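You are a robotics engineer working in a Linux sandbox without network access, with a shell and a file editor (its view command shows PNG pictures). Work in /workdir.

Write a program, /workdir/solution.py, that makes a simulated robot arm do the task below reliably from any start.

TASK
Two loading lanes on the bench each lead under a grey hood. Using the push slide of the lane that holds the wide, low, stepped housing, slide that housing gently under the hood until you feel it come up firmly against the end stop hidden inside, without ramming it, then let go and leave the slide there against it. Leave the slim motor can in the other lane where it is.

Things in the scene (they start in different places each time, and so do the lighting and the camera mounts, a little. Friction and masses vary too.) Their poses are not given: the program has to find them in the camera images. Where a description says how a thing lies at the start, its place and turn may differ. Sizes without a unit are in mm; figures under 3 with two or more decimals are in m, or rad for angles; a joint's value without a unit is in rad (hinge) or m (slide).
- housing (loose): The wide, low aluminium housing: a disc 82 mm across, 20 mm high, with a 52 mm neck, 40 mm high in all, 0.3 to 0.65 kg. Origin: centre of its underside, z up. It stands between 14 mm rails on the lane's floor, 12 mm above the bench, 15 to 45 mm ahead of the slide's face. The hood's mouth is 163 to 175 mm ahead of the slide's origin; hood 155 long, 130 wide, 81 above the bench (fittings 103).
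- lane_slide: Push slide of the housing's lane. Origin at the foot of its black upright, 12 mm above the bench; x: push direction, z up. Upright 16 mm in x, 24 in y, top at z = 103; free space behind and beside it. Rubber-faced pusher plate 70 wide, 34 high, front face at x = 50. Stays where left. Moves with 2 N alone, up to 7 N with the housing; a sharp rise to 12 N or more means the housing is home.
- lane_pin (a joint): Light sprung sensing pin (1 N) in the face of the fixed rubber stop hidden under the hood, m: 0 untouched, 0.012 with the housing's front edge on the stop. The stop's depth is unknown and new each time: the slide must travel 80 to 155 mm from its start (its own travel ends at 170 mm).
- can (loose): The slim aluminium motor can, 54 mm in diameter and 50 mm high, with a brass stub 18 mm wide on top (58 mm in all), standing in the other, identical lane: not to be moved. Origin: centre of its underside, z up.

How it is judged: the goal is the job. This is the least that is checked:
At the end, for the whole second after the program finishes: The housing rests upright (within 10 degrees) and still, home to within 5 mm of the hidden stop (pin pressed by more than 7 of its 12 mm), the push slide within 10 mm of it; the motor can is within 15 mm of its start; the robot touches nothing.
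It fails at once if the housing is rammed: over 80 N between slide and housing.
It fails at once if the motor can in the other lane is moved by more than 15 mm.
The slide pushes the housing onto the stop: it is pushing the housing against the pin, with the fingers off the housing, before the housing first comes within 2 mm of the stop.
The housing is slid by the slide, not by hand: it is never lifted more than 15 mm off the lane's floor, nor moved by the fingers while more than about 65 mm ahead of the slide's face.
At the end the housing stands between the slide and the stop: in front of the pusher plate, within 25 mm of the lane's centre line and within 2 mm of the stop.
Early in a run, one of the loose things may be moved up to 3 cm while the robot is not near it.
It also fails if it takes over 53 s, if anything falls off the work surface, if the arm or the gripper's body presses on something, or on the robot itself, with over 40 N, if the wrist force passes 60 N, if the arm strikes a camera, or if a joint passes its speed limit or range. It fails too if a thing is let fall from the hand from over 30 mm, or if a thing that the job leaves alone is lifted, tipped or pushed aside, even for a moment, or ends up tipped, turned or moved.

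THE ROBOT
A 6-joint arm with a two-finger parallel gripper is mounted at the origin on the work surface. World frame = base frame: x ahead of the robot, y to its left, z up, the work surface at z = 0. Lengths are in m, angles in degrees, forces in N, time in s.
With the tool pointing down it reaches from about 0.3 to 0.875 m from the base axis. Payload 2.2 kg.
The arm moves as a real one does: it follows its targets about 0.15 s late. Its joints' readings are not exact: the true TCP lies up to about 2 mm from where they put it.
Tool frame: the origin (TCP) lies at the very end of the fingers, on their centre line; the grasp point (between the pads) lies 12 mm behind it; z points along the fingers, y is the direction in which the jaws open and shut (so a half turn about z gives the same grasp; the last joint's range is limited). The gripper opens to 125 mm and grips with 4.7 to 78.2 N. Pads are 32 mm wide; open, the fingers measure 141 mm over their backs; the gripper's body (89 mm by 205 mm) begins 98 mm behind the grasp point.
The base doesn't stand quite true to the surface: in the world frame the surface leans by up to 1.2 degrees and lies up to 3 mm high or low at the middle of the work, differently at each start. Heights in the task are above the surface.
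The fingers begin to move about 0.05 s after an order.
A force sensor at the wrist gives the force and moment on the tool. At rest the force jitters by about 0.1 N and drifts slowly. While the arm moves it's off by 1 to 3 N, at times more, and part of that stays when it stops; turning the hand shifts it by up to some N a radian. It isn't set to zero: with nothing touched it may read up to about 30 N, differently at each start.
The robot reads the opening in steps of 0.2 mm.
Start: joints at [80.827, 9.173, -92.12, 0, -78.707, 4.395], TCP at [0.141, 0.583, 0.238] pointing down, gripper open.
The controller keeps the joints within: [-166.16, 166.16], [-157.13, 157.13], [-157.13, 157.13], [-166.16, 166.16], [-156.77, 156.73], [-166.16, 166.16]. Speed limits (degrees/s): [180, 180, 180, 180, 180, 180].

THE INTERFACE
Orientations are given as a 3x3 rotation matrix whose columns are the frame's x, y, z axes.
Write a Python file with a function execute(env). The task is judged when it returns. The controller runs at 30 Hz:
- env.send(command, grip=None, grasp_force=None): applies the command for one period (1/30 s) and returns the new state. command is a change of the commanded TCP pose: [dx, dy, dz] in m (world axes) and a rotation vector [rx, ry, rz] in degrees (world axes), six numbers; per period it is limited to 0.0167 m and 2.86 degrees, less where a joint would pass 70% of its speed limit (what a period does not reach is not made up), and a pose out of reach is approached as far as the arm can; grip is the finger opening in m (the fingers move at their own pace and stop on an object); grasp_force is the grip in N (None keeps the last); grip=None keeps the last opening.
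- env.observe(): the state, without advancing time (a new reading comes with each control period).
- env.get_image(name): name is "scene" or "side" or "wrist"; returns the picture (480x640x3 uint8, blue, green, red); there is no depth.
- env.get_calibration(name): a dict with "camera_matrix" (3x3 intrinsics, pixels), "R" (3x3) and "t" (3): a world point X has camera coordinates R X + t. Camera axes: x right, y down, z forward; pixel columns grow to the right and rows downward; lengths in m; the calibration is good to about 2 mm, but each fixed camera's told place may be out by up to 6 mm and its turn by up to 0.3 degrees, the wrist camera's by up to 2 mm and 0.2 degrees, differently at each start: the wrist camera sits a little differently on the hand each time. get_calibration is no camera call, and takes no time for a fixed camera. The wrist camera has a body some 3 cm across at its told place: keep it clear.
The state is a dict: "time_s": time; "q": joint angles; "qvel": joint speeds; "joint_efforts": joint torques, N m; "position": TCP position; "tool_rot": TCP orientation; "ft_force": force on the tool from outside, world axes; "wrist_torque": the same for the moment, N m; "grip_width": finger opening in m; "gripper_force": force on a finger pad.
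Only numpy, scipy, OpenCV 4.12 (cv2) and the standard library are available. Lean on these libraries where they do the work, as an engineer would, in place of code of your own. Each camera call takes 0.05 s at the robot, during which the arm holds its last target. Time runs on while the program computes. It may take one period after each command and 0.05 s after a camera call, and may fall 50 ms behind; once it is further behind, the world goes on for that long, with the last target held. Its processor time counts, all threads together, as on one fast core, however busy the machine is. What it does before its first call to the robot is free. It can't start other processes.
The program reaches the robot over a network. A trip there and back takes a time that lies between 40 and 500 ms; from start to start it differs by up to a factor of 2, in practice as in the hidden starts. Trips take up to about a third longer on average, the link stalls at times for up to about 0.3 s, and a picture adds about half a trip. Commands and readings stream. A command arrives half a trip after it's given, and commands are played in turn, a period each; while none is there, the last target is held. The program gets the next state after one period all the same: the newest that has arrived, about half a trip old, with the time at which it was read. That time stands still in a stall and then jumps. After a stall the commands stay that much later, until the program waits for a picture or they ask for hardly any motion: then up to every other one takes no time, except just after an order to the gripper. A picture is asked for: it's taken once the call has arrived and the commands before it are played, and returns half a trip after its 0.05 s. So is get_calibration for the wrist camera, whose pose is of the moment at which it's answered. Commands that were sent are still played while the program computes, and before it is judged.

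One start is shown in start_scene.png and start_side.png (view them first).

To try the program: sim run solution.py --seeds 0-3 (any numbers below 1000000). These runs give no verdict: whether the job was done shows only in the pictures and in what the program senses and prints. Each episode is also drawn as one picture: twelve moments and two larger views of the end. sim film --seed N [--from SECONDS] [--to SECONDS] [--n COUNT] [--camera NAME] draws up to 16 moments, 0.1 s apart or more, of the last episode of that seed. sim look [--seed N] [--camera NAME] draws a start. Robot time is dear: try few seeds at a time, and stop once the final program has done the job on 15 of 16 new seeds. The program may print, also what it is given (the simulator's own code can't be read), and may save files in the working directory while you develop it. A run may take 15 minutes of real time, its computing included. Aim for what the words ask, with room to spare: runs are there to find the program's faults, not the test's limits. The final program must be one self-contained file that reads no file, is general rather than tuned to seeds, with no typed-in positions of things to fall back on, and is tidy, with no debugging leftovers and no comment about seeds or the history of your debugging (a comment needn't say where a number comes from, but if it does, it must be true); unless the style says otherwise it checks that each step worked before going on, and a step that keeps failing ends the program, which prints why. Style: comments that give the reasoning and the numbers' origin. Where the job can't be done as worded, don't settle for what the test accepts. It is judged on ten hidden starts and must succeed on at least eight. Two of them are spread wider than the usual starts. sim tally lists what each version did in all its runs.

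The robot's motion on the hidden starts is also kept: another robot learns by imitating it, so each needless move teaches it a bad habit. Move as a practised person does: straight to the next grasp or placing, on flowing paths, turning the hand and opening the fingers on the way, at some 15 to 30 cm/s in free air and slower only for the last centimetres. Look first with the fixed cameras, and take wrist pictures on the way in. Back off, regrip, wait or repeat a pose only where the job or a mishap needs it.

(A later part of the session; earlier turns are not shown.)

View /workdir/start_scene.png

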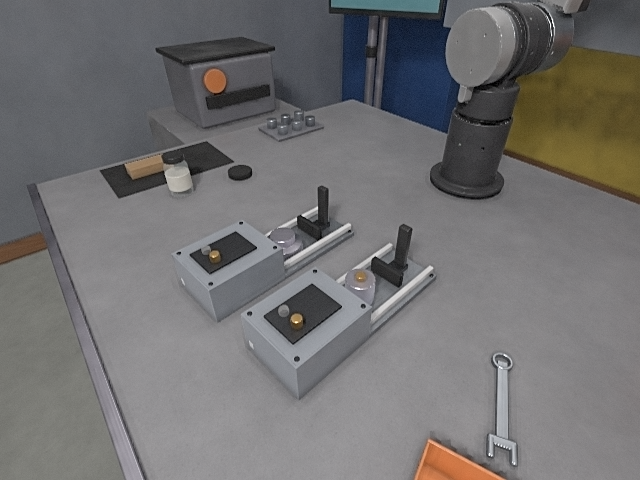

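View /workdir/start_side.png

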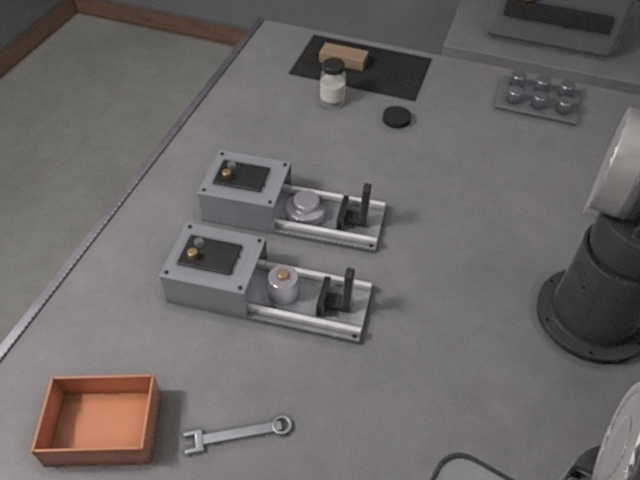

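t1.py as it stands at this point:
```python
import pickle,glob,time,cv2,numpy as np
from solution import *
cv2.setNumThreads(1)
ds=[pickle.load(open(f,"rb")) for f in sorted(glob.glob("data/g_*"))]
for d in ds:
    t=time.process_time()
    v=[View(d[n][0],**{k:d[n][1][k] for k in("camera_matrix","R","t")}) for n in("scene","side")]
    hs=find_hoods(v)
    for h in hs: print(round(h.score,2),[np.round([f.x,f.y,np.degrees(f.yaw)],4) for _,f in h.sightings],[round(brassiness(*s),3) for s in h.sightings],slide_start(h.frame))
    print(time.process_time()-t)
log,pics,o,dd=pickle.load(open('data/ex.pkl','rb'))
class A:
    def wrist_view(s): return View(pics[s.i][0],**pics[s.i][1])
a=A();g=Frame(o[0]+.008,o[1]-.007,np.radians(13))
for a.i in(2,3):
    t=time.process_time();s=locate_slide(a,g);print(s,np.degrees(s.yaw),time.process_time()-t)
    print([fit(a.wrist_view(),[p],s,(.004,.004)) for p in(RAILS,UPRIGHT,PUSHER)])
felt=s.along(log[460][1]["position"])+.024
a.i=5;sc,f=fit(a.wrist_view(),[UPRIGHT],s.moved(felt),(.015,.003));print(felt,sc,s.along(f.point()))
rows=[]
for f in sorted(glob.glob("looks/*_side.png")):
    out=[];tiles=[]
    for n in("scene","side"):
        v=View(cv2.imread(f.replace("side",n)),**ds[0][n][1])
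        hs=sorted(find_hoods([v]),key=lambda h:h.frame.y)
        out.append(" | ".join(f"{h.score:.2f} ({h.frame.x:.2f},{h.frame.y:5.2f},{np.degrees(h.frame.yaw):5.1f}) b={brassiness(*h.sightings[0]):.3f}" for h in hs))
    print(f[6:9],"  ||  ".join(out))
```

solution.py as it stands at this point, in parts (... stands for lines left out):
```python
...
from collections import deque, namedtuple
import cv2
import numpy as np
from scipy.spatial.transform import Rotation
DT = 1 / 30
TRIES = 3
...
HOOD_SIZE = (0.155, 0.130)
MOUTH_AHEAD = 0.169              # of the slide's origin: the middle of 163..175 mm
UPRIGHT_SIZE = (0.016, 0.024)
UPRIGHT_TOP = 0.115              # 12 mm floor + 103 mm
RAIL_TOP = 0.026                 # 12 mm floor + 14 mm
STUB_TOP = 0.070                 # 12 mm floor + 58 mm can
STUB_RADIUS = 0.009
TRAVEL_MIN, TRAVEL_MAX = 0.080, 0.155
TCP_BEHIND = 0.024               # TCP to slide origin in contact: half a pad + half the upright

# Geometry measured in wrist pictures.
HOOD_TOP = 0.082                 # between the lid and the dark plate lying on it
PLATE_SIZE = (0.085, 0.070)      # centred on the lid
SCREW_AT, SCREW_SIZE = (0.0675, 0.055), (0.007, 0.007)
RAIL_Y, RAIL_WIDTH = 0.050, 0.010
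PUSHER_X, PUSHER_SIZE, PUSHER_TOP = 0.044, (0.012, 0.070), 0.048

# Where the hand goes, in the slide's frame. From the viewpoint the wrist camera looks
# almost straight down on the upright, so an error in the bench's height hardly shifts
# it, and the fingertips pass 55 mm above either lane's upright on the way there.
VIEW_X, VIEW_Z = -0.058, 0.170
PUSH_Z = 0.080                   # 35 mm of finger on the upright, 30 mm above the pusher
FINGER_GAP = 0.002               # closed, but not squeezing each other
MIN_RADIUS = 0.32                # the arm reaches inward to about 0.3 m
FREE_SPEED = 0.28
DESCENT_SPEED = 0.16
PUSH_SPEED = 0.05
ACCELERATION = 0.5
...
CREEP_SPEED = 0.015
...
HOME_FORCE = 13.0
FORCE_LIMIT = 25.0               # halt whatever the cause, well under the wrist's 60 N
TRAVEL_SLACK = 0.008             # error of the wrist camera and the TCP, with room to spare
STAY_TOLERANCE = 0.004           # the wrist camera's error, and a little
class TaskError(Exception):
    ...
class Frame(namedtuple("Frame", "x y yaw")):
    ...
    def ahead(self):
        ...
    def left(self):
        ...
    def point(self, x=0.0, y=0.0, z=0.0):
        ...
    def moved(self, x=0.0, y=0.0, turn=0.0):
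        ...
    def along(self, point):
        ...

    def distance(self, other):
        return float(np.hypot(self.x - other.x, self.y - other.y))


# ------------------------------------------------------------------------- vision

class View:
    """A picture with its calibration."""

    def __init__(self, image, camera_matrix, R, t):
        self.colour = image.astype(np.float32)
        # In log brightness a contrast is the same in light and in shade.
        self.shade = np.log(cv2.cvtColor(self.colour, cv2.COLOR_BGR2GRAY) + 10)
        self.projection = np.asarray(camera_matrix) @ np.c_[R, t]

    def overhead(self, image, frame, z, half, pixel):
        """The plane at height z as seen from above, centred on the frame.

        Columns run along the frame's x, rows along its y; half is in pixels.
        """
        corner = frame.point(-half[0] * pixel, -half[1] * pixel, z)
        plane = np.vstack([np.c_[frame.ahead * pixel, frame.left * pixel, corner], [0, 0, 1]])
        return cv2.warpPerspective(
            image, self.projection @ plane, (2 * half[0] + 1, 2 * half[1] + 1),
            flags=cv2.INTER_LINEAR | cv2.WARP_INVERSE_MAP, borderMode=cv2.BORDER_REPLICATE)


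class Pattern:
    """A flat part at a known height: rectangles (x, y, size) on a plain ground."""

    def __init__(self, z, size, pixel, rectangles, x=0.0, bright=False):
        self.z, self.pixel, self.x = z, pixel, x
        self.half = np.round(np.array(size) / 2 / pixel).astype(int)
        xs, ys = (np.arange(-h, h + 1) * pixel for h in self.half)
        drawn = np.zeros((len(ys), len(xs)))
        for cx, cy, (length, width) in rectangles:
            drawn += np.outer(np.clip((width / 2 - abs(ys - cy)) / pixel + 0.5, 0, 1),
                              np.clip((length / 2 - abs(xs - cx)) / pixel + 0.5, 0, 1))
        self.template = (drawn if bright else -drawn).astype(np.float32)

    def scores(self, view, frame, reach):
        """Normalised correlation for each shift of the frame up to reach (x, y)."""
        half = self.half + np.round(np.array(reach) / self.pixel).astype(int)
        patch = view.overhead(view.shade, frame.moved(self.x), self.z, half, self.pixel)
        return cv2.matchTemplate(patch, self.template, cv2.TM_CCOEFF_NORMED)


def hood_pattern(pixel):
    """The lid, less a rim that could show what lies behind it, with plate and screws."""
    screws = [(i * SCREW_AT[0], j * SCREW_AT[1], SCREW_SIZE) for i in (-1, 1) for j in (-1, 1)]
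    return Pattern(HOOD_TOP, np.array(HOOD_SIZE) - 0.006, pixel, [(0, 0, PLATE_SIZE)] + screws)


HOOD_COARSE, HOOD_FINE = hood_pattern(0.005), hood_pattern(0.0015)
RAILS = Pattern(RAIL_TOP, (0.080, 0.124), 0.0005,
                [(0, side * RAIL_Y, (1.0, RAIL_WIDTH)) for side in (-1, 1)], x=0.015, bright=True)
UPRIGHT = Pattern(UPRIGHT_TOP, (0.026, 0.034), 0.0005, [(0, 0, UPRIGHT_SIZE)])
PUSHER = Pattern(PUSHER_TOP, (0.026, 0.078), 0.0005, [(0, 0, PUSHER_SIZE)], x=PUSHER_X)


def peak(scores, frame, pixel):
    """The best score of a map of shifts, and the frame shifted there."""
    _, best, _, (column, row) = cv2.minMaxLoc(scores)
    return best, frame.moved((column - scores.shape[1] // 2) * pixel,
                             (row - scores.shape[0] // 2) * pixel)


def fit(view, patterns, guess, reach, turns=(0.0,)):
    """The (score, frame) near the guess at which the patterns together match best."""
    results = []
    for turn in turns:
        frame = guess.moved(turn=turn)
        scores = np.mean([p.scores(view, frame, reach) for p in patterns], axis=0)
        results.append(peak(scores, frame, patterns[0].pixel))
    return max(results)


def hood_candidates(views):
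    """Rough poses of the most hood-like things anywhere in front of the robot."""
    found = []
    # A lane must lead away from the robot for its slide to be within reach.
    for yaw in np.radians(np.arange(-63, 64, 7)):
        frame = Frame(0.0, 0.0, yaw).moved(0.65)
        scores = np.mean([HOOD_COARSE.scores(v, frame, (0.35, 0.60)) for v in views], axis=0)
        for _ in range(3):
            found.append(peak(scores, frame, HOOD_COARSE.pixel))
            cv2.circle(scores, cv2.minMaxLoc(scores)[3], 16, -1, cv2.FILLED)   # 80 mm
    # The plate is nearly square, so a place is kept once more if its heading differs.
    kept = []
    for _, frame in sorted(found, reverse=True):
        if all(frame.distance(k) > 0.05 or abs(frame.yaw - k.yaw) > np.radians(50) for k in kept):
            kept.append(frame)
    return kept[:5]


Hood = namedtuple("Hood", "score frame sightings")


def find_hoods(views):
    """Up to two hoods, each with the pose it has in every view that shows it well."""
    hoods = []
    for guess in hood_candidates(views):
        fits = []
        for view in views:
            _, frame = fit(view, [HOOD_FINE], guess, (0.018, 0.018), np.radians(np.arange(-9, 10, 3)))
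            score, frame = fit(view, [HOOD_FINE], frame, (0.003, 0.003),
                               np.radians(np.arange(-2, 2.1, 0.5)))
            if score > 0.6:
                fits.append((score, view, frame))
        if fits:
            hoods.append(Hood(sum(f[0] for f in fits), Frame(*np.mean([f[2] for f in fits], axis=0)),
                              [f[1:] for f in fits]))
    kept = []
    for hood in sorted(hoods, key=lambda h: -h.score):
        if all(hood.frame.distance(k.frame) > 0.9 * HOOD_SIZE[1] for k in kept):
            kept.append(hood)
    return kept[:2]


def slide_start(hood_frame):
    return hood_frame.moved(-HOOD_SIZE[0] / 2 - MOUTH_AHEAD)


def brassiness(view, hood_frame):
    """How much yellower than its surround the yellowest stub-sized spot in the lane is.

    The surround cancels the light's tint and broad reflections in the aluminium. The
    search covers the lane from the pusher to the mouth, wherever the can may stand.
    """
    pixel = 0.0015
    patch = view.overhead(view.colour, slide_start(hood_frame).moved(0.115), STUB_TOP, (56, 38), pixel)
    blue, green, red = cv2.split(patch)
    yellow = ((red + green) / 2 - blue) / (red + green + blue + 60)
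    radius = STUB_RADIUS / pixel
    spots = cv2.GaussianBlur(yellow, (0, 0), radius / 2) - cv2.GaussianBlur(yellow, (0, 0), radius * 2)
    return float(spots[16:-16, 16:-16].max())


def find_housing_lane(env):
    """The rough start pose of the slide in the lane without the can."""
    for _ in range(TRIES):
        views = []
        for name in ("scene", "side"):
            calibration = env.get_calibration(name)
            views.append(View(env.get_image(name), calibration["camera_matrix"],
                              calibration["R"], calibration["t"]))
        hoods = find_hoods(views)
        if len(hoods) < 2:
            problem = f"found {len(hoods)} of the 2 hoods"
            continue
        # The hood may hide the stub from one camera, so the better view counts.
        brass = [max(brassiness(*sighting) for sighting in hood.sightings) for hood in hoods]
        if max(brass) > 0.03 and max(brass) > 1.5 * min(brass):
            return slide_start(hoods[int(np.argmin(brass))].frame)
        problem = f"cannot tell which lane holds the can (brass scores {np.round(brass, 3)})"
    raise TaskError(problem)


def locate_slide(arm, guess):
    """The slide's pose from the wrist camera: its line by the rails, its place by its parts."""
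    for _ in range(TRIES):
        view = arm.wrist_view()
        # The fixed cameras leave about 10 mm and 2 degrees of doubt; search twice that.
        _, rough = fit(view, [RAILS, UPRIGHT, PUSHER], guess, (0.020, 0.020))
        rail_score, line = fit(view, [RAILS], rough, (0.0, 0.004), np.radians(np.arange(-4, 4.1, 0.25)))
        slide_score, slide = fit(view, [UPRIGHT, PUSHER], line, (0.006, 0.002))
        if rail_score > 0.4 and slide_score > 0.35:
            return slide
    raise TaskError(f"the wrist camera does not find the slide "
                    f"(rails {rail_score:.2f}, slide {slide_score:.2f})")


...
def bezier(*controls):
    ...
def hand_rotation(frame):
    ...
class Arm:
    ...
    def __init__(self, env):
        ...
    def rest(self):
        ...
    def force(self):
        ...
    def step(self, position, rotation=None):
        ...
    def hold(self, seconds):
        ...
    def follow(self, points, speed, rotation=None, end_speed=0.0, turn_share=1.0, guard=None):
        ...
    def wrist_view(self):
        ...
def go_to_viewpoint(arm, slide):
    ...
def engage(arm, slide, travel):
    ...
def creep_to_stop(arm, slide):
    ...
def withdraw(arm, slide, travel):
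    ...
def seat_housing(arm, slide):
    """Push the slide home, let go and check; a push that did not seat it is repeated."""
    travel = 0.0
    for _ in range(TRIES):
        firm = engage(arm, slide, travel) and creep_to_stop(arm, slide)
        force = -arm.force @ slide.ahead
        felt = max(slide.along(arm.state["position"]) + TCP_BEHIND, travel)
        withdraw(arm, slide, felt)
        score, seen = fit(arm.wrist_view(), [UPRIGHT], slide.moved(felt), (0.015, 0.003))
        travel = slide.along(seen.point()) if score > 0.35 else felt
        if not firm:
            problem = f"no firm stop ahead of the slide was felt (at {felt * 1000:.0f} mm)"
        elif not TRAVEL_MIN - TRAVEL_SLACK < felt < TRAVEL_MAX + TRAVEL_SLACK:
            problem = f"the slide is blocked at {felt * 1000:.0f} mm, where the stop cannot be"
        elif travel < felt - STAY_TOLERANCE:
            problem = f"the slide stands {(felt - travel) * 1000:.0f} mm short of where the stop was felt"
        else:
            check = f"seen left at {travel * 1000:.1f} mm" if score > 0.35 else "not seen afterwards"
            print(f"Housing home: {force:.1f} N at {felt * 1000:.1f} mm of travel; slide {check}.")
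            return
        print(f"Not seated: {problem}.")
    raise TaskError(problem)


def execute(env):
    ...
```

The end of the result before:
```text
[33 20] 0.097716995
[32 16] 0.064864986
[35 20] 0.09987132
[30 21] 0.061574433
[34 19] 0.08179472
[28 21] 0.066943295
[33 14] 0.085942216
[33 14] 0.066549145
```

```bash
cd /workdir; cat > edit.py <<'E'
s=open("solution.py").read()
a=s.index("class View:"); b=s.index("def find_housing_lane")
s=s[:a]+'''class View:
    """A picture with its calibration."""

    def __init__(self, image, camera_matrix, R, t):
        blue, green, red = cv2.split(image.astype(np.float32))
        total = red + green + blue + 30        # the offset tames the noise in dark parts
        self.shade = np.log(total)             # so a contrast is the same in light and shadow
        self.yellow = (np.minimum(red, green) - blue) / total
        self.projection = np.asarray(camera_matrix) @ np.c_[R, t]

    def overhead(self, image, frame, z, half, pixel):
        """The plane at height z as seen from above, centred on the frame.

        Columns run along the frame's x, rows along its y; half is in pixels.
        """
        corner = frame.point(-half[0] * pixel, -half[1] * pixel, z)
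        plane = np.vstack([np.c_[frame.ahead * pixel, frame.left * pixel, corner], [0, 0, 1]])
        return cv2.warpPerspective(
            image, self.projection @ plane, (2 * half[0] + 1, 2 * half[1] + 1),
            flags=cv2.INTER_LINEAR | cv2.WARP_INVERSE_MAP, borderMode=cv2.BORDER_REPLICATE)

    def edges(self, frame, z, half, pixel):
        """Overhead map: towards +1 on edges across the lane, -1 on edges along it.

        Glare can make any of these parts brighter or darker than its neighbour, so only
        an edge's direction counts, and a strong edge little more than a faint one.
        """
        patch = self.overhead(self.shade, frame, z, half, pixel)
        gx2 = cv2.Sobel(patch, cv2.CV_32F, 1, 0, scale=1 / 8) ** 2
        gy2 = cv2.Sobel(patch, cv2.CV_32F, 0, 1, scale=1 / 8) ** 2
        return (gx2 - gy2) / (gx2 + gy2 + FAINT_EDGE ** 2)

    def brass_spots(self, frame, z, reach):
        """Overhead map of how much yellower a spot is than anything 30 mm from it.

        The comparison cancels the light's tint, large yellow things and broad reflections.
        """
        radius = round(0.030 / SPOT_PIXEL)
        half = np.round(np.array(reach) / SPOT_PIXEL).astype(int) + radius
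        patch = self.overhead(self.yellow, frame, z, half, SPOT_PIXEL)
        patch = cv2.GaussianBlur(patch, (0, 0), STUB_RADIUS / 2 / SPOT_PIXEL)
        ring = cv2.circle(np.zeros((2 * radius + 1,) * 2, np.uint8), (radius, radius), radius, 1)
        return (patch - cv2.dilate(patch, ring))[radius:-radius, radius:-radius]


class Outline:
    """The edges of rectangles (x, y, size) that lie at a known height."""

    def __init__(self, z, pixel, rectangles, x=0.0, ends=True):
        self.z, self.pixel, self.x = z, pixel, x
        extent = np.max([np.abs(r[:2]) + np.array(r[2]) / 2 for r in rectangles], axis=0)
        self.half = np.ceil(extent / pixel).astype(int) + 2
        xs, ys = (np.arange(-h, h + 1) * pixel for h in self.half)
        drawn = np.zeros((len(ys), len(xs)))
        for cx, cy, (length, width) in rectangles:
            beyond_x, beyond_y = abs(xs - cx) - length / 2, abs(ys - cy) - width / 2
            drawn -= np.outer(np.clip(1 - abs(beyond_y) / pixel, 0, 1), beyond_x < 0)
            if ends:
                drawn += np.outer(beyond_y < 0, np.clip(1 - abs(beyond_x) / pixel, 0, 1))
        self.template = (drawn / abs(drawn).sum()).astype(np.float32)

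    def scores(self, view, frame, reach):
        """The share of the outline that is seen, for each shift of the frame up to reach."""
        half = self.half + np.round(np.array(reach) / self.pixel).astype(int)
        edges = view.edges(frame.moved(self.x), self.z, half, self.pixel)
        return cv2.matchTemplate(edges, self.template, cv2.TM_CCORR)


HOOD_COARSE, HOOD_FINE = (Outline(HOOD_TOP, pixel, [(0, 0, HOOD_SIZE), (0, 0, PLATE_SIZE)])
                          for pixel in (0.003, 0.0015))
RAILS = Outline(RAIL_TOP, 0.0007, [(0, side * RAIL_Y, (0.080, RAIL_WIDTH)) for side in (-1, 1)],
                x=0.010, ends=False)
UPRIGHT = Outline(UPRIGHT_TOP, 0.0007, [(0, 0, UPRIGHT_SIZE)])
PUSHER = Outline(PUSHER_TOP, 0.0007, [(0, 0, PUSHER_SIZE)], x=PUSHER_X)


def peak(scores, frame, pixel):
    """The best score of a map of shifts, and the frame shifted there."""
    _, best, _, (column, row) = cv2.minMaxLoc(scores)
    return best, frame.moved((column - scores.shape[1] // 2) * pixel,
                             (row - scores.shape[0] // 2) * pixel)


def fit(view, outlines, frames, reach):
    """The (score, frame) within reach of any of the frames where the outlines match best."""
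    return max(peak(np.mean([o.scores(view, frame, reach) for o in outlines], axis=0),
                    frame, outlines[0].pixel) for frame in frames)


def turned(frame, span, step):
    """The frame turned by up to span degrees either way."""
    return [frame.moved(turn=a) for a in np.radians(np.arange(-span, span + step / 2, step))]


def sight_hoods(view):
    """(score, frame) of each hood in one view, tried at every brass spot that may be its knob."""
    bench = Frame(0.65, 0.0, 0.0)              # the search covers all that the arm can work on
    spots = view.brass_spots(bench, KNOB_HEIGHT, (0.42, 0.60))
    for _ in range(5):                         # two knobs, the can's stub and some clutter
        brass, knob = peak(spots, bench, SPOT_PIXEL)
        if brass < BRASS_MIN:
            return
        cv2.circle(spots, cv2.minMaxLoc(spots)[3], round(0.040 / SPOT_PIXEL), 0, cv2.FILLED)
        # A lane must lead away from the robot for its slide to be within reach.
        guesses = [frame.moved(*-np.array(KNOB_AT)) for frame in turned(knob, 66, 3)]
        _, frame = fit(view, [HOOD_COARSE], guesses, (0.012, 0.012))
        score, frame = fit(view, [HOOD_FINE], turned(frame, 3, 0.5), (0.0045, 0.0045))
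        if score > HOOD_MIN:
            yield score, frame


def find_hoods(views):
    """The best two hoods, each as a list of its sightings (view, frame)."""
    sightings = [(score, view, frame) for view in views for score, frame in sight_hoods(view)]
    hoods = []
    for _, view, frame in sorted(sightings, key=lambda s: -s[0]):
        same = next((h for h in hoods if frame.distance(h[0][1]) < 0.9 * HOOD_SIZE[1]), None)
        if same is None:
            hoods.append([(view, frame)])
        elif frame.distance(same[0][1]) < 0.030 and abs(frame.yaw - same[0][1].yaw) < np.radians(4):
            same.append((view, frame))         # agrees to within the cameras' errors
    return sorted(hoods, key=len, reverse=True)[:2]


def slide_start(hood):
    return hood.moved(-HOOD_SIZE[0] / 2 - MOUTH_AHEAD)


def stub_score(view, hood):
    """The most brass seen at the stub's height between the pusher and the hood's mouth."""
    return float(view.brass_spots(slide_start(hood).moved(0.115), STUB_TOP, (0.060, 0.033)).max())


'''+s[b:]
s=s.replace('''        brass = [max(brassiness(*sighting) for sighting in hood.sightings) for hood in hoods]
        if max(brass) > 0.03 and max(brass) > 1.5 * min(brass):
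            return slide_start(hoods[int(np.argmin(brass))].frame)
''','''        brass = [max(stub_score(*sighting) for sighting in hood) for hood in hoods]
        if max(brass) > BRASS_MIN and max(brass) > 2 * min(brass):
            sightings = hoods[int(np.argmin(brass))]
            return slide_start(Frame(*np.mean([frame for _, frame in sightings], axis=0)))
''')
s=s.replace('''PUSHER], guess, (0.020, 0.020))
        rail_score, line = fit(view, [RAILS], rough, (0.0, 0.004), np.radians(np.arange(-4, 4.1, 0.25)))
        slide_score, slide = fit(view, [UPRIGHT, PUSHER], line, (0.006, 0.002))
        if rail_score > 0.4 and slide_score > 0.35:''','''PUSHER], turned(guess, 3, 1.5), (0.020, 0.020))
        rail_score, line = fit(view, [RAILS], turned(rough, 2, 0.25), (0.0, 0.003))
        slide_score, slide = fit(view, [UPRIGHT, PUSHER], [line], (0.004, 0.002))
        if min(rail_score, slide_score) > PART_MIN:''')
s=s.replace("[UPRIGHT], slide.moved(felt), ","[UPRIGHT], [slide.moved(felt)], ").replace("score > 0.35","score > PART_MIN")
s=s.replace('''SCREW_AT, SCREW_SIZE = (0.0675, 0.055), (0.007, 0.007)
''','''KNOB_AT, KNOB_HEIGHT = (0.032, 0.018), 0.097   # the brass knob, from the lid's centre
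''').replace("# Geometry measured in wrist pictures.","# Geometry measured in the cameras' pictures.")
s=s.replace('''# Where the hand goes''','''FAINT_EDGE = 0.02                # change of log brightness per pixel that counts as half an edge
SPOT_PIXEL = 0.003
BRASS_MIN = 0.02
HOOD_MIN = 0.3
PART_MIN = 0.35

# Where the hand goes''')
open("solution.py","w").write(s)
E
python3 edit.py
cat > t1.py <<'E'
import pickle,glob,time,cv2,numpy as np,sys
import solution
from solution import *
cv2.setNumThreads(1)
ds=[pickle.load(open(f,"rb")) for f in sorted(glob.glob("data/g_*"))]
for d in ds:
    t=time.process_time()
    v=[View(d[n][0],**d[n][1]) for n in("scene","side")]
    hs=find_hoods(v)
    for h in hs: print([np.round([f.x,f.y,np.degrees(f.yaw)],4) for _,f in h],[round(stub_score(*s),3) for s in h])
    print(time.process_time()-t)
log,pics,o,dd=pickle.load(open('data/ex.pkl','rb'))
class A:
    def wrist_view(s): return View(pics[s.i][0],**pics[s.i][1])
a=A();g=Frame(o[0]+.008,o[1]-.007,np.radians(13))
for a.i in(2,3):
    t=time.process_time();s=locate_slide(a,g);print(s,np.degrees(s.yaw),time.process_time()-t)
    for p in(RAILS,UPRIGHT,PUSHER):
        sc,f=fit(a.wrist_view(),[p],[s],(.004,.004));print(round(sc,2),s.along(f.point()),(f.point()-s.point())@s.left)
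felt=s.along(log[460][1]["position"])+.024
a.i=5;sc,f=fit(a.wrist_view(),[UPRIGHT],[s.moved(felt)],(.015,.003));print(felt,sc,s.along(f.point()))
solution.HOOD_MIN=0
for f in sorted(glob.glob("looks/*_side.png")):
    out=[]
    for n in("scene","side"):
        v=View(cv2.imread(f.replace("side",n)),**ds[0][n][1])
        al=sorted(sight_hoods(v),reverse=True)
        hs=sorted(al[:2],key=lambda h:h[1].y)
        out.append(" | ".join(f"{sc:.2f} ({h.x:.2f},{h.y:5.2f},{np.degrees(h.yaw):5.1f}) b={stub_score(v,h):6.3f}" for sc,h in hs)+f" n={len(al)} {al[2][0] if len(al)>2 else 0:.2f}")
    print(f[6:9],"  ||  ".join(out))
E
python3 t1.py
```

```text
[array([  0.6712,   0.1731, -20.    ]), array([  0.6839,   0.1756, -20.    ])] [0.054, 0.086]
[array([ 0.7127, -0.0916, 11.    ]), array([ 0.7239, -0.0849, 11.    ])] [0.01, 0.009]
0.4221562510000001
[array([  0.6453,   0.1045, -11.5   ]), array([  0.6471,   0.0937, -11.5   ])] [0.001, 0.011]
[array([ 0.6708, -0.1225, -8.5   ]), array([ 0.6746, -0.1326, -8.5   ])] [0.059, 0.069]
0.34238026300000013
Frame(x=np.float64(0.478137790216641), y=np.float64(-0.13815670941826844), yaw=np.float64(0.1788962483294188)) 10.250000000000002 0.07030716100000012
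0.97 -0.004200000000000023 -4.6479323798738715e-18
0.6 0.000699999999999984 -5.0317683261702306e-18
0.7 -0.000699999999999984 5.0317683261702306e-18
Frame(x=np.float64(0.478137790216641), y=np.float64(-0.13815670941826844), yaw=np.float64(0.1788962483294188)) 10.250000000000002 0.05929322600000009
0.95 0.004200000000000023 4.6479323798738715e-18
0.64 0.0014000000000000275 7.382839570419304e-18
0.72 0.0 0.0
0.08912274705386511 0.5985185503959656 0.08702274705386522
100 0.45 (0.75,-0.13, -3.0) b= 0.084 | 0.49 (0.62, 0.29, -7.5) b= 0.004 n=3 0.24  ||  0.54 (0.66,-0.17, -7.5) b= 0.054 | 0.66 (0.58, 0.27,-13.0) b= 0.001 n=3 0.27
101 0.63 (0.68,-0.21,  3.5) b= 0.005 | 0.61 (0.69, 0.09,-18.5) b= 0.106 n=3 0.31  ||  0.54 (0.64,-0.17,  3.0) b= 0.002 | 0.53 (0.65, 0.11,-19.5) b= 0.061 n=3 0.43
102 0.49 (0.69,-0.14,  9.5) b= 0.075 | 0.49 (0.69, 0.21, -2.5) b= 0.002 n=3 0.21  ||  0.55 (0.66,-0.15,  6.0) b= 0.035 | 0.53 (0.69, 0.22, -6.5) b=-0.000 n=3 0.38
103 0.53 (0.72,-0.10,  9.0) b= 0.005 | 0.58 (0.70, 0.13, 19.0) b= 0.092 n=3 0.29  ||  0.62 (0.69,-0.11,  5.0) b= 0.002 | 0.70 (0.70, 0.12, 14.5) b= 0.062 n=3 0.35
104 0.35 (0.71,-0.09,  6.0) b= 0.085 | 0.41 (0.69, 0.17, -8.5) b= 0.001 n=4 0.30  ||  0.54 (0.64,-0.12,  5.0) b= 0.057 | 0.53 (0.64, 0.16, -9.0) b= 0.002 n=3 0.38
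105 0.40 (0.69,-0.23, -5.5) b= 0.064 | 0.51 (0.73, 0.13,  0.0) b= 0.002 n=3 0.16  ||  0.51 (0.66,-0.19, -4.5) b= 0.054 | 0.66 (0.68, 0.16,  1.5) b= 0.002 n=3 0.36
106 0.40 (0.70,-0.18, -4.0) b= 0.005 | 0.50 (0.71, 0.11,-17.5) b= 0.098 n=3 0.16  ||  0.48 (0.70,-0.16,  0.0) b= 0.005 | 0.53 (0.70, 0.11,-15.0) b= 0.058 n=3 0.36
107 0.57 (0.69,-0.21,  8.0) b= 0.081 | 0.56 (0.70, 0.17,  6.5) b= 0.008 n=3 0.27  ||  0.57 (0.67,-0.22,  7.0) b= 0.054 | 0.62 (0.69, 0.16,  5.0) b= 0.001 n=3 0.23
108 0.47 (0.71,-0.21, 15.0) b= 0.073 | 0.48 (0.71, 0.09,  0.0) b= 0.003 n=4 0.17  ||  0.62 (0.65,-0.23, 13.5) b= 0.057 | 0.63 (0.67, 0.08, -2.0) b= 0.008 n=3 0.22
109 0.49 (0.66,-0.24,  0.0) b= 0.000 | 0.49 (0.71, 0.21, -7.0) b= 0.074 n=4 0.24  ||  0.60 (0.56,-0.30, -5.0) b= 0.001 | 0.57 (0.68, 0.18,-12.0) b= 0.061 n=3 0.36
110 0.43 (0.75, 0.01,  0.5) b= 0.001 | 0.56 (0.73, 0.19,  3.0) b= 0.098 n=3 0.38  ||  0.52 (0.69,-0.02, -1.0) b= 0.002 | 0.67 (0.70, 0.17, -0.5) b= 0.055 n=3 0.36
111 0.37 (0.72,-0.13, 23.5) b= 0.071 | 0.38 (0.66, 0.21,  5.0) b= 0.003 n=3 0.20  ||  0.54 (0.64,-0.14, 23.0) b= 0.055 | 0.51 (0.61, 0.22,  2.5) b= 0.002 n=3 0.29
112 0.45 (0.68,-0.12,  0.5) b= 0.073 | 0.37 (0.62, 0.25,-10.0) b= 0.001 n=3 0.28  ||  0.62 (0.61,-0.17, -1.0) b= 0.055 | 0.64 (0.59, 0.23,-12.5) b= 0.001 n=3 0.15
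113 0.45 (0.74,-0.11, -2.5) b= 0.078 | 0.47 (0.69, 0.17,  4.5) b= 0.003 n=3 0.24  ||  0.51 (0.70,-0.15, -1.5) b= 0.056 | 0.59 (0.66, 0.15,  3.5) b= 0.000 n=3 0.22
114 0.40 (0.63,-0.22,  2.5) b= 0.001 | 0.41 (0.68, 0.14, -2.0) b= 0.093 n=3 0.14  ||  0.43 (0.54,-0.29,  0.5) b= 0.001 | 0.52 (0.66, 0.10, -6.0) b= 0.058 n=3 0.22
115 0.46 (0.63,-0.22,  8.5) b= 0.003 | 0.43 (0.71, 0.17,  3.5) b= 0.083 n=3 0.17  ||  0.67 (0.55,-0.24,  3.5) b= 0.001 | 0.67 (0.69, 0.17, -2.5) b= 0.058 n=3 0.29
116 0.56 (0.70,-0.16, -2.5) b= 0.075 | 0.61 (0.65, 0.17, 14.0) b= 0.004 n=3 0.20  ||  0.57 (0.67,-0.17, -7.0) b= 0.049 | 0.63 (0.64, 0.16, 10.0) b= 0.000 n=3 0.24
117 0.48 (0.71,-0.21,-15.0) b= 0.063 | 0.47 (0.64, 0.24, -2.5) b= 0.001 n=4 0.26  ||  0.48 (0.67,-0.21,-13.0) b= 0.048 | 0.52 (0.61, 0.25, -4.0) b= 0.000 n=3 0.23
118 0.41 (0.67,-0.23, -4.5) b= 0.011 | 0.53 (0.71, 0.25, 25.0) b= 0.090 n=3 0.33  ||  0.54 (0.60,-0.24, -7.5) b= 0.007 | 0.63 (0.70, 0.25, 19.0) b= 0.058 n=3 0.39
119 0.44 (0.72,-0.24,-23.0) b= 0.074 | 0.49 (0.74, 0.12, -6.0) b= 0.000 n=3 0.20  ||  0.54 (0.62,-0.29,-25.5) b= 0.058 | 0.51 (0.68, 0.07, -8.0) b= 0.001 n=3 0.29
120 0.49 (0.71,-0.12,  9.5) b= 0.072 | 0.57 (0.67, 0.25,  6.0) b= 0.008 n=3 0.13  ||  0.62 (0.63,-0.13,  6.0) b= 0.044 | 0.56 (0.64, 0.24,  1.0) b= 0.000 n=3 0.25
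121 0.40 (0.76,-0.12, -7.5) b= 0.077 | 0.40 (0.72, 0.22,  2.5) b= 0.001 n=3 0.23  ||  0.44 (0.70,-0.13, -9.5) b= 0.052 | 0.58 (0.69, 0.23,  0.0) b= 0.001 n=3 0.28
122 0.46 (0.77,-0.11, -6.0) b= 0.083 | 0.48 (0.73, 0.15, -3.0) b= 0.001 n=5 0.23  ||  0.54 (0.67,-0.20,-12.5) b= 0.056 | 0.64 (0.66, 0.08, -9.0) b= 0.006 n=3 0.33
123 0.34 (0.71,-0.20, -7.0) b= 0.005 | 0.43 (0.74, 0.16, -2.5) b= 0.089 n=3 0.19  ||  0.47 (0.65,-0.25, -7.0) b= 0.004 | 0.57 (0.70, 0.16, -2.5) b= 0.061 n=3 0.37
124 0.45 (0.74, 0.00,  7.5) b= 0.003 | 0.51 (0.68, 0.22, -3.5) b= 0.094 n=3 0.24  ||  0.58 (0.69,-0.04,  4.0) b= 0.001 | 0.75 (0.64, 0.19, -8.0) b= 0.058 n=3 0.40
125 0.45 (0.74,-0.10,  0.5) b= 0.076 | 0.54 (0.69, 0.07, -2.0) b= 0.003 n=3 0.14  ||  0.54 (0.67,-0.11, -7.0) b= 0.059 | 0.65 (0.64, 0.07, -8.5) b= 0.000 n=3 0.32
126 0.49 (0.71,-0.21,  7.0) b= 0.068 | 0.61 (0.68, 0.15, 11.5) b= 0.001 n=3 0.19  ||  0.63 (0.65,-0.22,  6.0) b= 0.059 | 0.66 (0.64, 0.15, 10.0) b= 0.004 n=3 0.15
127 0.46 (0.66,-0.15, -3.0) b= 0.064 | 0.48 (0.70, 0.10,  9.0) b= 0.001 n=3 0.17  ||  0.50 (0.64,-0.19, -1.5) b= 0.055 | 0.54 (0.68, 0.08,  9.5) b= 0.001 n=3 0.22
128 0.54 (0.70,-0.10, -6.5) b= 0.002 | 0.52 (0.72, 0.18, -2.0) b= 0.092 n=3 0.25  ||  0.53 (0.71,-0.10,  1.0) b= 0.001 | 0.55 (0.71, 0.18,  4.0) b= 0.066 n=3 0.30
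129 0.43 (0.76,-0.08, 12.5) b= 0.012 | 0.48 (0.70, 0.14,  8.0) b= 0.105 n=3 0.17  ||  0.55 (0.68,-0.12,  8.5) b= 0.003 | 0.62 (0.64, 0.11,  3.0) b= 0.051 n=3 0.31
130 0.33 (0.69,-0.17, -1.5) b= 0.007 | 0.33 (0.75, 0.13,  5.5) b= 0.077 n=3 0.23  ||  0.44 (0.57,-0.22, -5.5) b= 0.003 | 0.52 (0.68, 0.10,  0.0) b= 0.065 n=3 0.31
131 0.46 (0.70,-0.08, -3.5) b= 0.079 | 0.47 (0.64, 0.25, -6.0) b= 0.002 n=3 0.15  ||  0.55 (0.62,-0.14, -9.0) b= 0.057 | 0.60 (0.61, 0.21,-12.5) b= 0.001 n=3 0.15
132 0.44 (0.72,-0.12, 10.0) b= 0.001 | 0.45 (0.69, 0.19, 11.5) b= 0.094 n=3 0.20  ||  0.45 (0.68,-0.17,  7.0) b= 0.003 | 0.58 (0.68, 0.16,  8.0) b= 0.059 n=3 0.29
133 0.37 (0.68,-0.12, 25.5) b= 0.077 | 0.53 (0.67, 0.13,  3.0) b= 0.001 n=3 0.19  ||  0.43 (0.63,-0.12, 22.0) b= 0.055 | 0.53 (0.64, 0.13,  0.5) b= 0.000 n=3 0.32
134 0.51 (0.73,-0.21, 13.5) b= 0.001 | 0.56 (0.76, 0.15, 12.5) b= 0.099 n=3 0.22  ||  0.59 (0.64,-0.24,  4.0) b= 0.001 | 0.61 (0.73, 0.12,  3.5) b= 0.062 n=3 0.31
135 0.40 (0.68,-0.13, 11.5) b= 0.068 | 0.48 (0.69, 0.06, 10.5) b= 0.003 n=3 0.15  ||  0.51 (0.59,-0.18, 10.0) b= 0.058 | 0.60 (0.64, 0.03,  8.0) b= 0.000 n=3 0.32
136 0.34 (0.72,-0.10,  9.5) b= 0.073 | 0.42 (0.71, 0.06, -2.5) b= 0.003 n=3 0.21  ||  0.50 (0.65,-0.19,  7.0) b= 0.046 | 0.64 (0.67,-0.01, -5.0) b= 0.001 n=3 0.33
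137 0.45 (0.73,-0.16, 10.0) b= 0.079 | 0.66 (0.71, 0.04,  6.0) b= 0.003 n=3 0.25  ||  0.54 (0.69,-0.18,  6.0) b= 0.048 | 0.64 (0.68, 0.02,  1.0) b= 0.001 n=3 0.29
138 0.44 (0.74,-0.14,  3.0) b= 0.083 | 0.57 (0.67, 0.29, 12.0) b= 0.003 n=3 0.21  ||  0.41 (0.71,-0.19,  0.0) b= 0.055 | 0.55 (0.67, 0.26,  8.5) b= 0.004 n=3 0.23
139 0.45 (0.74,-0.22,-12.5) b= 0.079 | 0.43 (0.64, 0.20, -7.5) b= 0.003 n=4 0.17  ||  0.48 (0.69,-0.20,-12.5) b= 0.059 | 0.67 (0.61, 0.21, -9.5) b= 0.004 n=3 0.15
```

```bash
cd /workdir; cat > edit.py <<'E'
s=open("solution.py").read()
s=s.replace('''    """The edges of rectangles (x, y, size) that lie at a known height."""

    def __init__(self, z, pixel, rectangles, x=0.0, ends=True):''','''    """The sides and ends of rectangles (x, y, size) that lie at a known height."""

    def __init__(self, z, pixel, rectangles, x=0.0, sides=True, ends=True):''')
s=s.replace('''            drawn -= np.outer(np.clip(1 - abs(beyond_y) / pixel, 0, 1), beyond_x < 0)
''','''            if sides:
                drawn -= np.outer(np.clip(1 - abs(beyond_y) / pixel, 0, 1), beyond_x < 0)
''')
s=s.replace('''HOOD_COARSE, HOOD_FINE = (Outline(HOOD_TOP, pixel, [(0, 0, HOOD_SIZE), (0, 0, PLATE_SIZE)])
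                          for pixel in (0.003, 0.0015))
''','''LID = [(0, 0, HOOD_SIZE), (0, 0, PLATE_SIZE)]
HOOD_COARSE = Outline(HOOD_TOP, 0.003, LID)
HOOD_FINE = Outline(HOOD_TOP, 0.0015, LID)
HOOD_ENDS = Outline(HOOD_TOP, 0.0015, LID, sides=False)
''')
s=s.replace('''        score, frame = fit(view, [HOOD_FINE], turned(frame, 3, 0.5), (0.0045, 0.0045))
''','''        _, frame = fit(view, [HOOD_FINE], turned(frame, 3, 0.5), (0.0045, 0.0045))
        # The rails around the can's stub can pass for a lid's sides, but not for its ends.
        score, _ = fit(view, [HOOD_ENDS], [frame], (0.0015, 0.0))
''')
open("solution.py","w").write(s)
E
python3 edit.py; python3 t1.py | tail -40 | awk '{print}' | sed -E 's/\([^)]*\)//g'
```

```text
100 0.30  b= 0.084 | 0.35  b= 0.004 n=3 0.23  ||  0.42  b= 0.054 | 0.48  b= 0.001 n=3 0.28
101 0.64  b= 0.005 | 0.51  b= 0.106 n=3 0.23  ||  0.42  b= 0.002 | 0.42  b= 0.061 n=3 0.36
102 0.40  b= 0.075 | 0.33  b= 0.002 n=3 0.14  ||  0.52  b= 0.035 | 0.46  b=-0.000 n=3 0.45
103 0.45  b= 0.005 | 0.44  b= 0.092 n=3 0.16  ||  0.58  b= 0.002 | 0.65  b= 0.062 n=3 0.37
104 0.25  b= 0.085 | 0.32  b= 0.001 n=4 0.18  ||  0.44  b= 0.057 | 0.50  b= 0.003 n=3 0.41
105 0.45  b= 0.064 | 0.44  b= 0.002 n=3 0.09  ||  0.48  b= 0.054 | 0.44  b= 0.002 n=3 0.29
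106 0.52  b= 0.005 | 0.52  b= 0.098 n=3 0.11  ||  0.45  b= 0.005 | 0.40  b= 0.058 n=3 0.29
107 0.54  b= 0.081 | 0.42  b= 0.008 n=3 0.36  ||  0.56  b= 0.054 | 0.55  b= 0.001 n=3 0.34
108 0.36  b= 0.001 | 0.34  b= 0.073 n=3 0.28  ||  0.57  b= 0.057 | 0.44  b= 0.008 n=3 0.39
109 0.38  b= 0.000 | 0.37  b= 0.074 n=4 0.18  ||  0.51  b= 0.001 | 0.41  b= 0.061 n=3 0.24
110 0.28  b= 0.001 | 0.26  b= 0.098 n=3 0.14  ||  0.48  b= 0.002 | 0.48  b= 0.055 n=3 0.27
111 0.24  b= 0.071 | 0.21  b= 0.003 n=3 0.11  ||  0.41  b= 0.055 | 0.33  b= 0.002 n=3 0.28
112 0.33  b= 0.073 | 0.31  b= 0.002 n=3 0.13  ||  0.69  b= 0.055 | 0.60  b= 0.001 n=3 0.31
113 0.30  b= 0.078 | 0.29  b= 0.003 n=3 0.27  ||  0.44  b= 0.056 | 0.51  b= 0.000 n=3 0.21
114 0.40  b= 0.001 | 0.27  b= 0.093 n=3 0.06  ||  0.54  b= 0.001 | 0.44  b= 0.058 n=3 0.10
115 0.37  b= 0.003 | 0.17  b= 0.083 n=3 0.07  ||  0.65  b= 0.001 | 0.53  b= 0.058 n=3 0.21
116 0.58  b= 0.075 | 0.51  b= 0.004 n=3 0.17  ||  0.41  b= 0.049 | 0.45  b= 0.000 n=3 0.21
117 0.28  b= 0.063 | 0.28  b= 0.002 n=4 0.27  ||  0.38  b= 0.048 | 0.42  b= 0.000 n=3 0.18
118 0.43  b= 0.011 | 0.33  b= 0.090 n=3 0.20  ||  0.47  b= 0.007 | 0.54  b= 0.058 n=3 0.32
119 0.30  b= 0.002 | 0.36  b= 0.000 n=3 0.28  ||  0.44  b= 0.058 | 0.34  b= 0.001 n=3 0.17
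120 0.42  b= 0.072 | 0.41  b= 0.008 n=3 0.14  ||  0.57  b= 0.044 | 0.42  b= 0.000 n=3 0.39
121 0.30  b= 0.077 | 0.25  b= 0.001 n=3 0.20  ||  0.36  b= 0.052 | 0.42  b= 0.001 n=3 0.25
122 0.30  b= 0.083 | 0.35  b= 0.001 n=5 0.28  ||  0.53  b= 0.056 | 0.50  b= 0.006 n=3 0.27
123 0.27  b= 0.005 | 0.22  b= 0.089 n=3 0.14  ||  0.48  b= 0.004 | 0.43  b= 0.061 n=3 0.36
124 0.39  b= 0.003 | 0.36  b= 0.094 n=2 0.00  ||  0.52  b= 0.001 | 0.67  b= 0.058 n=3 0.30
125 0.39  b= 0.076 | 0.36  b= 0.003 n=3 0.27  ||  0.42  b= 0.059 | 0.41  b= 0.000 n=3 0.30
126 0.37  b= 0.068 | 0.41  b= 0.001 n=3 0.21  ||  0.61  b= 0.059 | 0.59  b= 0.004 n=3 0.32
127 0.30  b= 0.064 | 0.31  b= 0.001 n=3 0.23  ||  0.52  b= 0.055 | 0.51  b= 0.001 n=3 0.48
128 0.44  b= 0.002 | 0.42  b= 0.092 n=3 0.05  ||  0.40  b= 0.001 | 0.41  b= 0.066 n=3 0.20
129 0.26  b= 0.012 | 0.34  b= 0.105 n=3 0.09  ||  0.50  b= 0.003 | 0.41  b= 0.051 n=3 0.37
130 0.28  b= 0.007 | 0.24  b= 0.077 n=3 0.21  ||  0.44  b= 0.003 | 0.44  b= 0.065 n=3 0.29
131 0.31  b= 0.079 | 0.36  b= 0.002 n=3 0.12  ||  0.45  b= 0.057 | 0.50  b= 0.001 n=3 0.10
132 0.27  b= 0.001 | 0.31  b= 0.094 n=2 0.00  ||  0.48  b= 0.003 | 0.52  b= 0.059 n=3 0.20
133 0.38  b= 0.077 | 0.44  b= 0.001 n=3 0.08  ||  0.39  b= 0.000 | 0.41  b= 0.000 n=3 0.35
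134 0.43  b= 0.001 | 0.47  b= 0.099 n=3 0.14  ||  0.64  b= 0.001 | 0.54  b= 0.062 n=3 0.20
135 0.26  b= 0.068 | 0.38  b= 0.003 n=3 0.14  ||  0.54  b= 0.058 | 0.52  b= 0.000 n=3 0.35
136 0.25  b= 0.073 | 0.29  b= 0.003 n=3 0.11  ||  0.53  b= 0.046 | 0.59  b= 0.001 n=3 0.32
137 0.34  b= 0.079 | 0.47  b= 0.003 n=3 0.22  ||  0.50  b= 0.048 | 0.40  b= 0.001 n=3 0.35
138 0.37  b= 0.083 | 0.34  b= 0.003 n=3 0.17  ||  0.48  b= 0.055 | 0.51  b= 0.004 n=3 0.29
139 0.37  b= 0.079 | 0.30  b= 0.013 n=3 0.17  ||  0.39  b= 0.059 | 0.48  b= 0.004 n=3 0.16
```

```bash
cd /workdir; cat > edit.py <<'E'
s=open("solution.py").read()
s=s.replace('''    """The sides and ends of rectangles (x, y, size) that lie at a known height."""

    def __init__(self, z, pixel, rectangles, x=0.0, sides=True, ends=True):''','''    """The edges of rectangles (x, y, size) that lie at a known height."""

    def __init__(self, z, pixel, rectangles, x=0.0, ends=True):''')
s=s.replace('''            if sides:
                drawn -=''','''            drawn -=''')
a=s.index("HOOD_ENDS ="); b=s.index("UPRIGHT = Outline")
s=s[:a]+'''RAIL_PAIR = [(0, side * RAIL_Y, (0.080, RAIL_WIDTH)) for side in (-1, 1)]   # beside the slide
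RAILS_FAR = Outline(RAIL_TOP, 0.0015, RAIL_PAIR, x=0.010, ends=False)
RAILS = Outline(RAIL_TOP, 0.0007, RAIL_PAIR, x=0.010, ends=False)
'''+s[b:]
s=s.replace('''        _, frame = fit(view, [HOOD_FINE], turned(frame, 3, 0.5), (0.0045, 0.0045))
        # The rails around the can's stub can pass for a lid's sides, but not for its ends.
        score, _ = fit(view, [HOOD_ENDS], [frame], (0.0015, 0.0))
''','''        lid, frame = fit(view, [HOOD_FINE], turned(frame, 3, 0.5), (0.0045, 0.0045))
        # The lane around the can's stub can half pass for a lid, but no rails lead up to it.
        rails, _ = fit(view, [RAILS_FAR], [slide_start(frame)], (0.0, 0.009))
        score = min(lid, rails)
''')
open("solution.py","w").write(s)
E
python3 edit.py; python3 t1.py | tail -40 | sed -E 's/\([^)]*\)//g'
```

```text
100 0.41  b= 0.084 | 0.49  b= 0.004 n=3 0.00  ||  0.54  b= 0.054 | 0.66  b= 0.001 n=2 0.00
101 0.48  b= 0.005 | 0.61  b= 0.106 n=3 0.01  ||  0.54  b= 0.002 | 0.53  b= 0.061 n=3 0.01
102 0.49  b= 0.075 | 0.49  b= 0.002 n=3 0.01  ||  0.52  b= 0.035 | 0.53  b=-0.000 n=3 0.00
103 0.53  b= 0.005 | 0.58  b= 0.092 n=3 0.03  ||  0.62  b= 0.002 | 0.66  b= 0.062 n=3 0.01
104 0.32  b= 0.085 | 0.41  b= 0.001 n=4 0.07  ||  0.54  b= 0.057 | 0.53  b= 0.002 n=2 0.00
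105 0.40  b= 0.064 | 0.51  b= 0.002 n=3 0.16  ||  0.51  b= 0.054 | 0.66  b= 0.002 n=3 0.01
106 0.40  b= 0.005 | 0.50  b= 0.098 n=3 0.01  ||  0.48  b= 0.005 | 0.53  b= 0.058 n=3 0.01
107 0.52  b= 0.081 | 0.56  b= 0.008 n=3 0.01  ||  0.57  b= 0.054 | 0.62  b= 0.001 n=2 0.00
108 0.47  b= 0.073 | 0.48  b= 0.003 n=3 0.13  ||  0.58  b= 0.057 | 0.63  b= 0.008 n=3 0.07
109 0.39  b= 0.000 | 0.49  b= 0.074 n=3 0.02  ||  0.60  b= 0.001 | 0.57  b= 0.061 n=3 0.00
110 0.43  b= 0.001 | 0.56  b= 0.098 n=3 0.04  ||  0.52  b= 0.002 | 0.61  b= 0.055 n=3 0.00
111 0.37  b= 0.071 | 0.38  b= 0.003 n=3 0.01  ||  0.54  b= 0.055 | 0.51  b= 0.002 n=3 0.00
112 0.45  b= 0.073 | 0.37  b= 0.001 n=3 0.00  ||  0.54  b= 0.055 | 0.64  b= 0.001 n=3 0.01
113 0.43  b= 0.078 | 0.47  b= 0.003 n=3 0.04  ||  0.51  b= 0.056 | 0.59  b= 0.000 n=3 0.03
114 0.37  b= 0.001 | 0.41  b= 0.093 n=3 0.01  ||  0.39  b= 0.001 | 0.52  b= 0.058 n=3 0.00
115 0.46  b= 0.003 | 0.43  b= 0.083 n=3 0.02  ||  0.59  b= 0.001 | 0.67  b= 0.058 n=3 0.00
116 0.56  b= 0.075 | 0.61  b= 0.004 n=3 0.01  ||  0.57  b= 0.049 | 0.63  b= 0.000 n=2 0.00
117 0.36  b= 0.063 | 0.47  b= 0.001 n=3 0.00  ||  0.48  b= 0.048 | 0.52  b= 0.000 n=2 0.00
118 0.23  b= 0.011 | 0.53  b= 0.090 n=3 0.07  ||  0.54  b= 0.007 | 0.63  b= 0.058 n=3 0.02
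119 0.39  b= 0.074 | 0.49  b= 0.000 n=3 0.01  ||  0.54  b= 0.058 | 0.51  b= 0.001 n=2 0.00
120 0.49  b= 0.072 | 0.57  b= 0.008 n=3 0.00  ||  0.62  b= 0.044 | 0.56  b= 0.000 n=2 0.00
121 0.37  b= 0.077 | 0.40  b= 0.001 n=3 0.01  ||  0.44  b= 0.052 | 0.58  b= 0.001 n=3 0.01
122 0.46  b= 0.083 | 0.48  b= 0.001 n=4 0.07  ||  0.54  b= 0.056 | 0.64  b= 0.006 n=3 0.00
123 0.31  b= 0.005 | 0.43  b= 0.089 n=3 0.03  ||  0.47  b= 0.004 | 0.57  b= 0.061 n=3 0.00
124 0.45  b= 0.003 | 0.51  b= 0.094 n=3 0.07  ||  0.51  b= 0.001 | 0.57  b= 0.058 n=2 0.00
125 0.45  b= 0.076 | 0.54  b= 0.003 n=2 0.00  ||  0.54  b= 0.059 | 0.65  b= 0.000 n=3 0.00
126 0.49  b= 0.068 | 0.61  b= 0.001 n=3 0.01  ||  0.58  b= 0.059 | 0.66  b= 0.004 n=3 0.02
127 0.46  b= 0.064 | 0.48  b= 0.001 n=2 0.00  ||  0.50  b= 0.055 | 0.54  b= 0.001 n=2 0.00
128 0.52  b= 0.002 | 0.52  b= 0.092 n=3 0.08  ||  0.53  b= 0.001 | 0.55  b= 0.066 n=3 0.00
129 0.43  b= 0.012 | 0.48  b= 0.105 n=3 0.01  ||  0.55  b= 0.003 | 0.62  b= 0.051 n=3 0.02
130 0.24  b= 0.007 | 0.33  b= 0.077 n=3 0.02  ||  0.44  b= 0.003 | 0.52  b= 0.065 n=2 0.00
131 0.46  b= 0.079 | 0.47  b= 0.002 n=3 0.02  ||  0.55  b= 0.057 | 0.60  b= 0.001 n=3 0.03
132 0.44  b= 0.001 | 0.45  b= 0.094 n=3 0.02  ||  0.45  b= 0.003 | 0.58  b= 0.059 n=3 0.01
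133 0.37  b= 0.077 | 0.53  b= 0.001 n=3 0.02  ||  0.42  b= 0.055 | 0.53  b= 0.000 n=2 0.00
134 0.51  b= 0.001 | 0.56  b= 0.099 n=3 0.02  ||  0.44  b= 0.001 | 0.57  b= 0.062 n=3 0.01
135 0.40  b= 0.068 | 0.46  b= 0.003 n=3 0.01  ||  0.51  b= 0.058 | 0.58  b= 0.000 n=2 0.00
136 0.34  b= 0.073 | 0.42  b= 0.003 n=3 0.05  ||  0.48  b= 0.046 | 0.63  b= 0.001 n=3 0.01
137 0.45  b= 0.079 | 0.66  b= 0.003 n=3 0.01  ||  0.54  b= 0.048 | 0.64  b= 0.001 n=2 0.00
138 0.44  b= 0.083 | 0.57  b= 0.003 n=3 0.01  ||  0.32  b= 0.055 | 0.55  b= 0.004 n=3 0.02
139 0.31  b= 0.079 | 0.43  b= 0.003 n=3 0.02  ||  0.48  b= 0.059 | 0.67  b= 0.004 n=3 0.02
```

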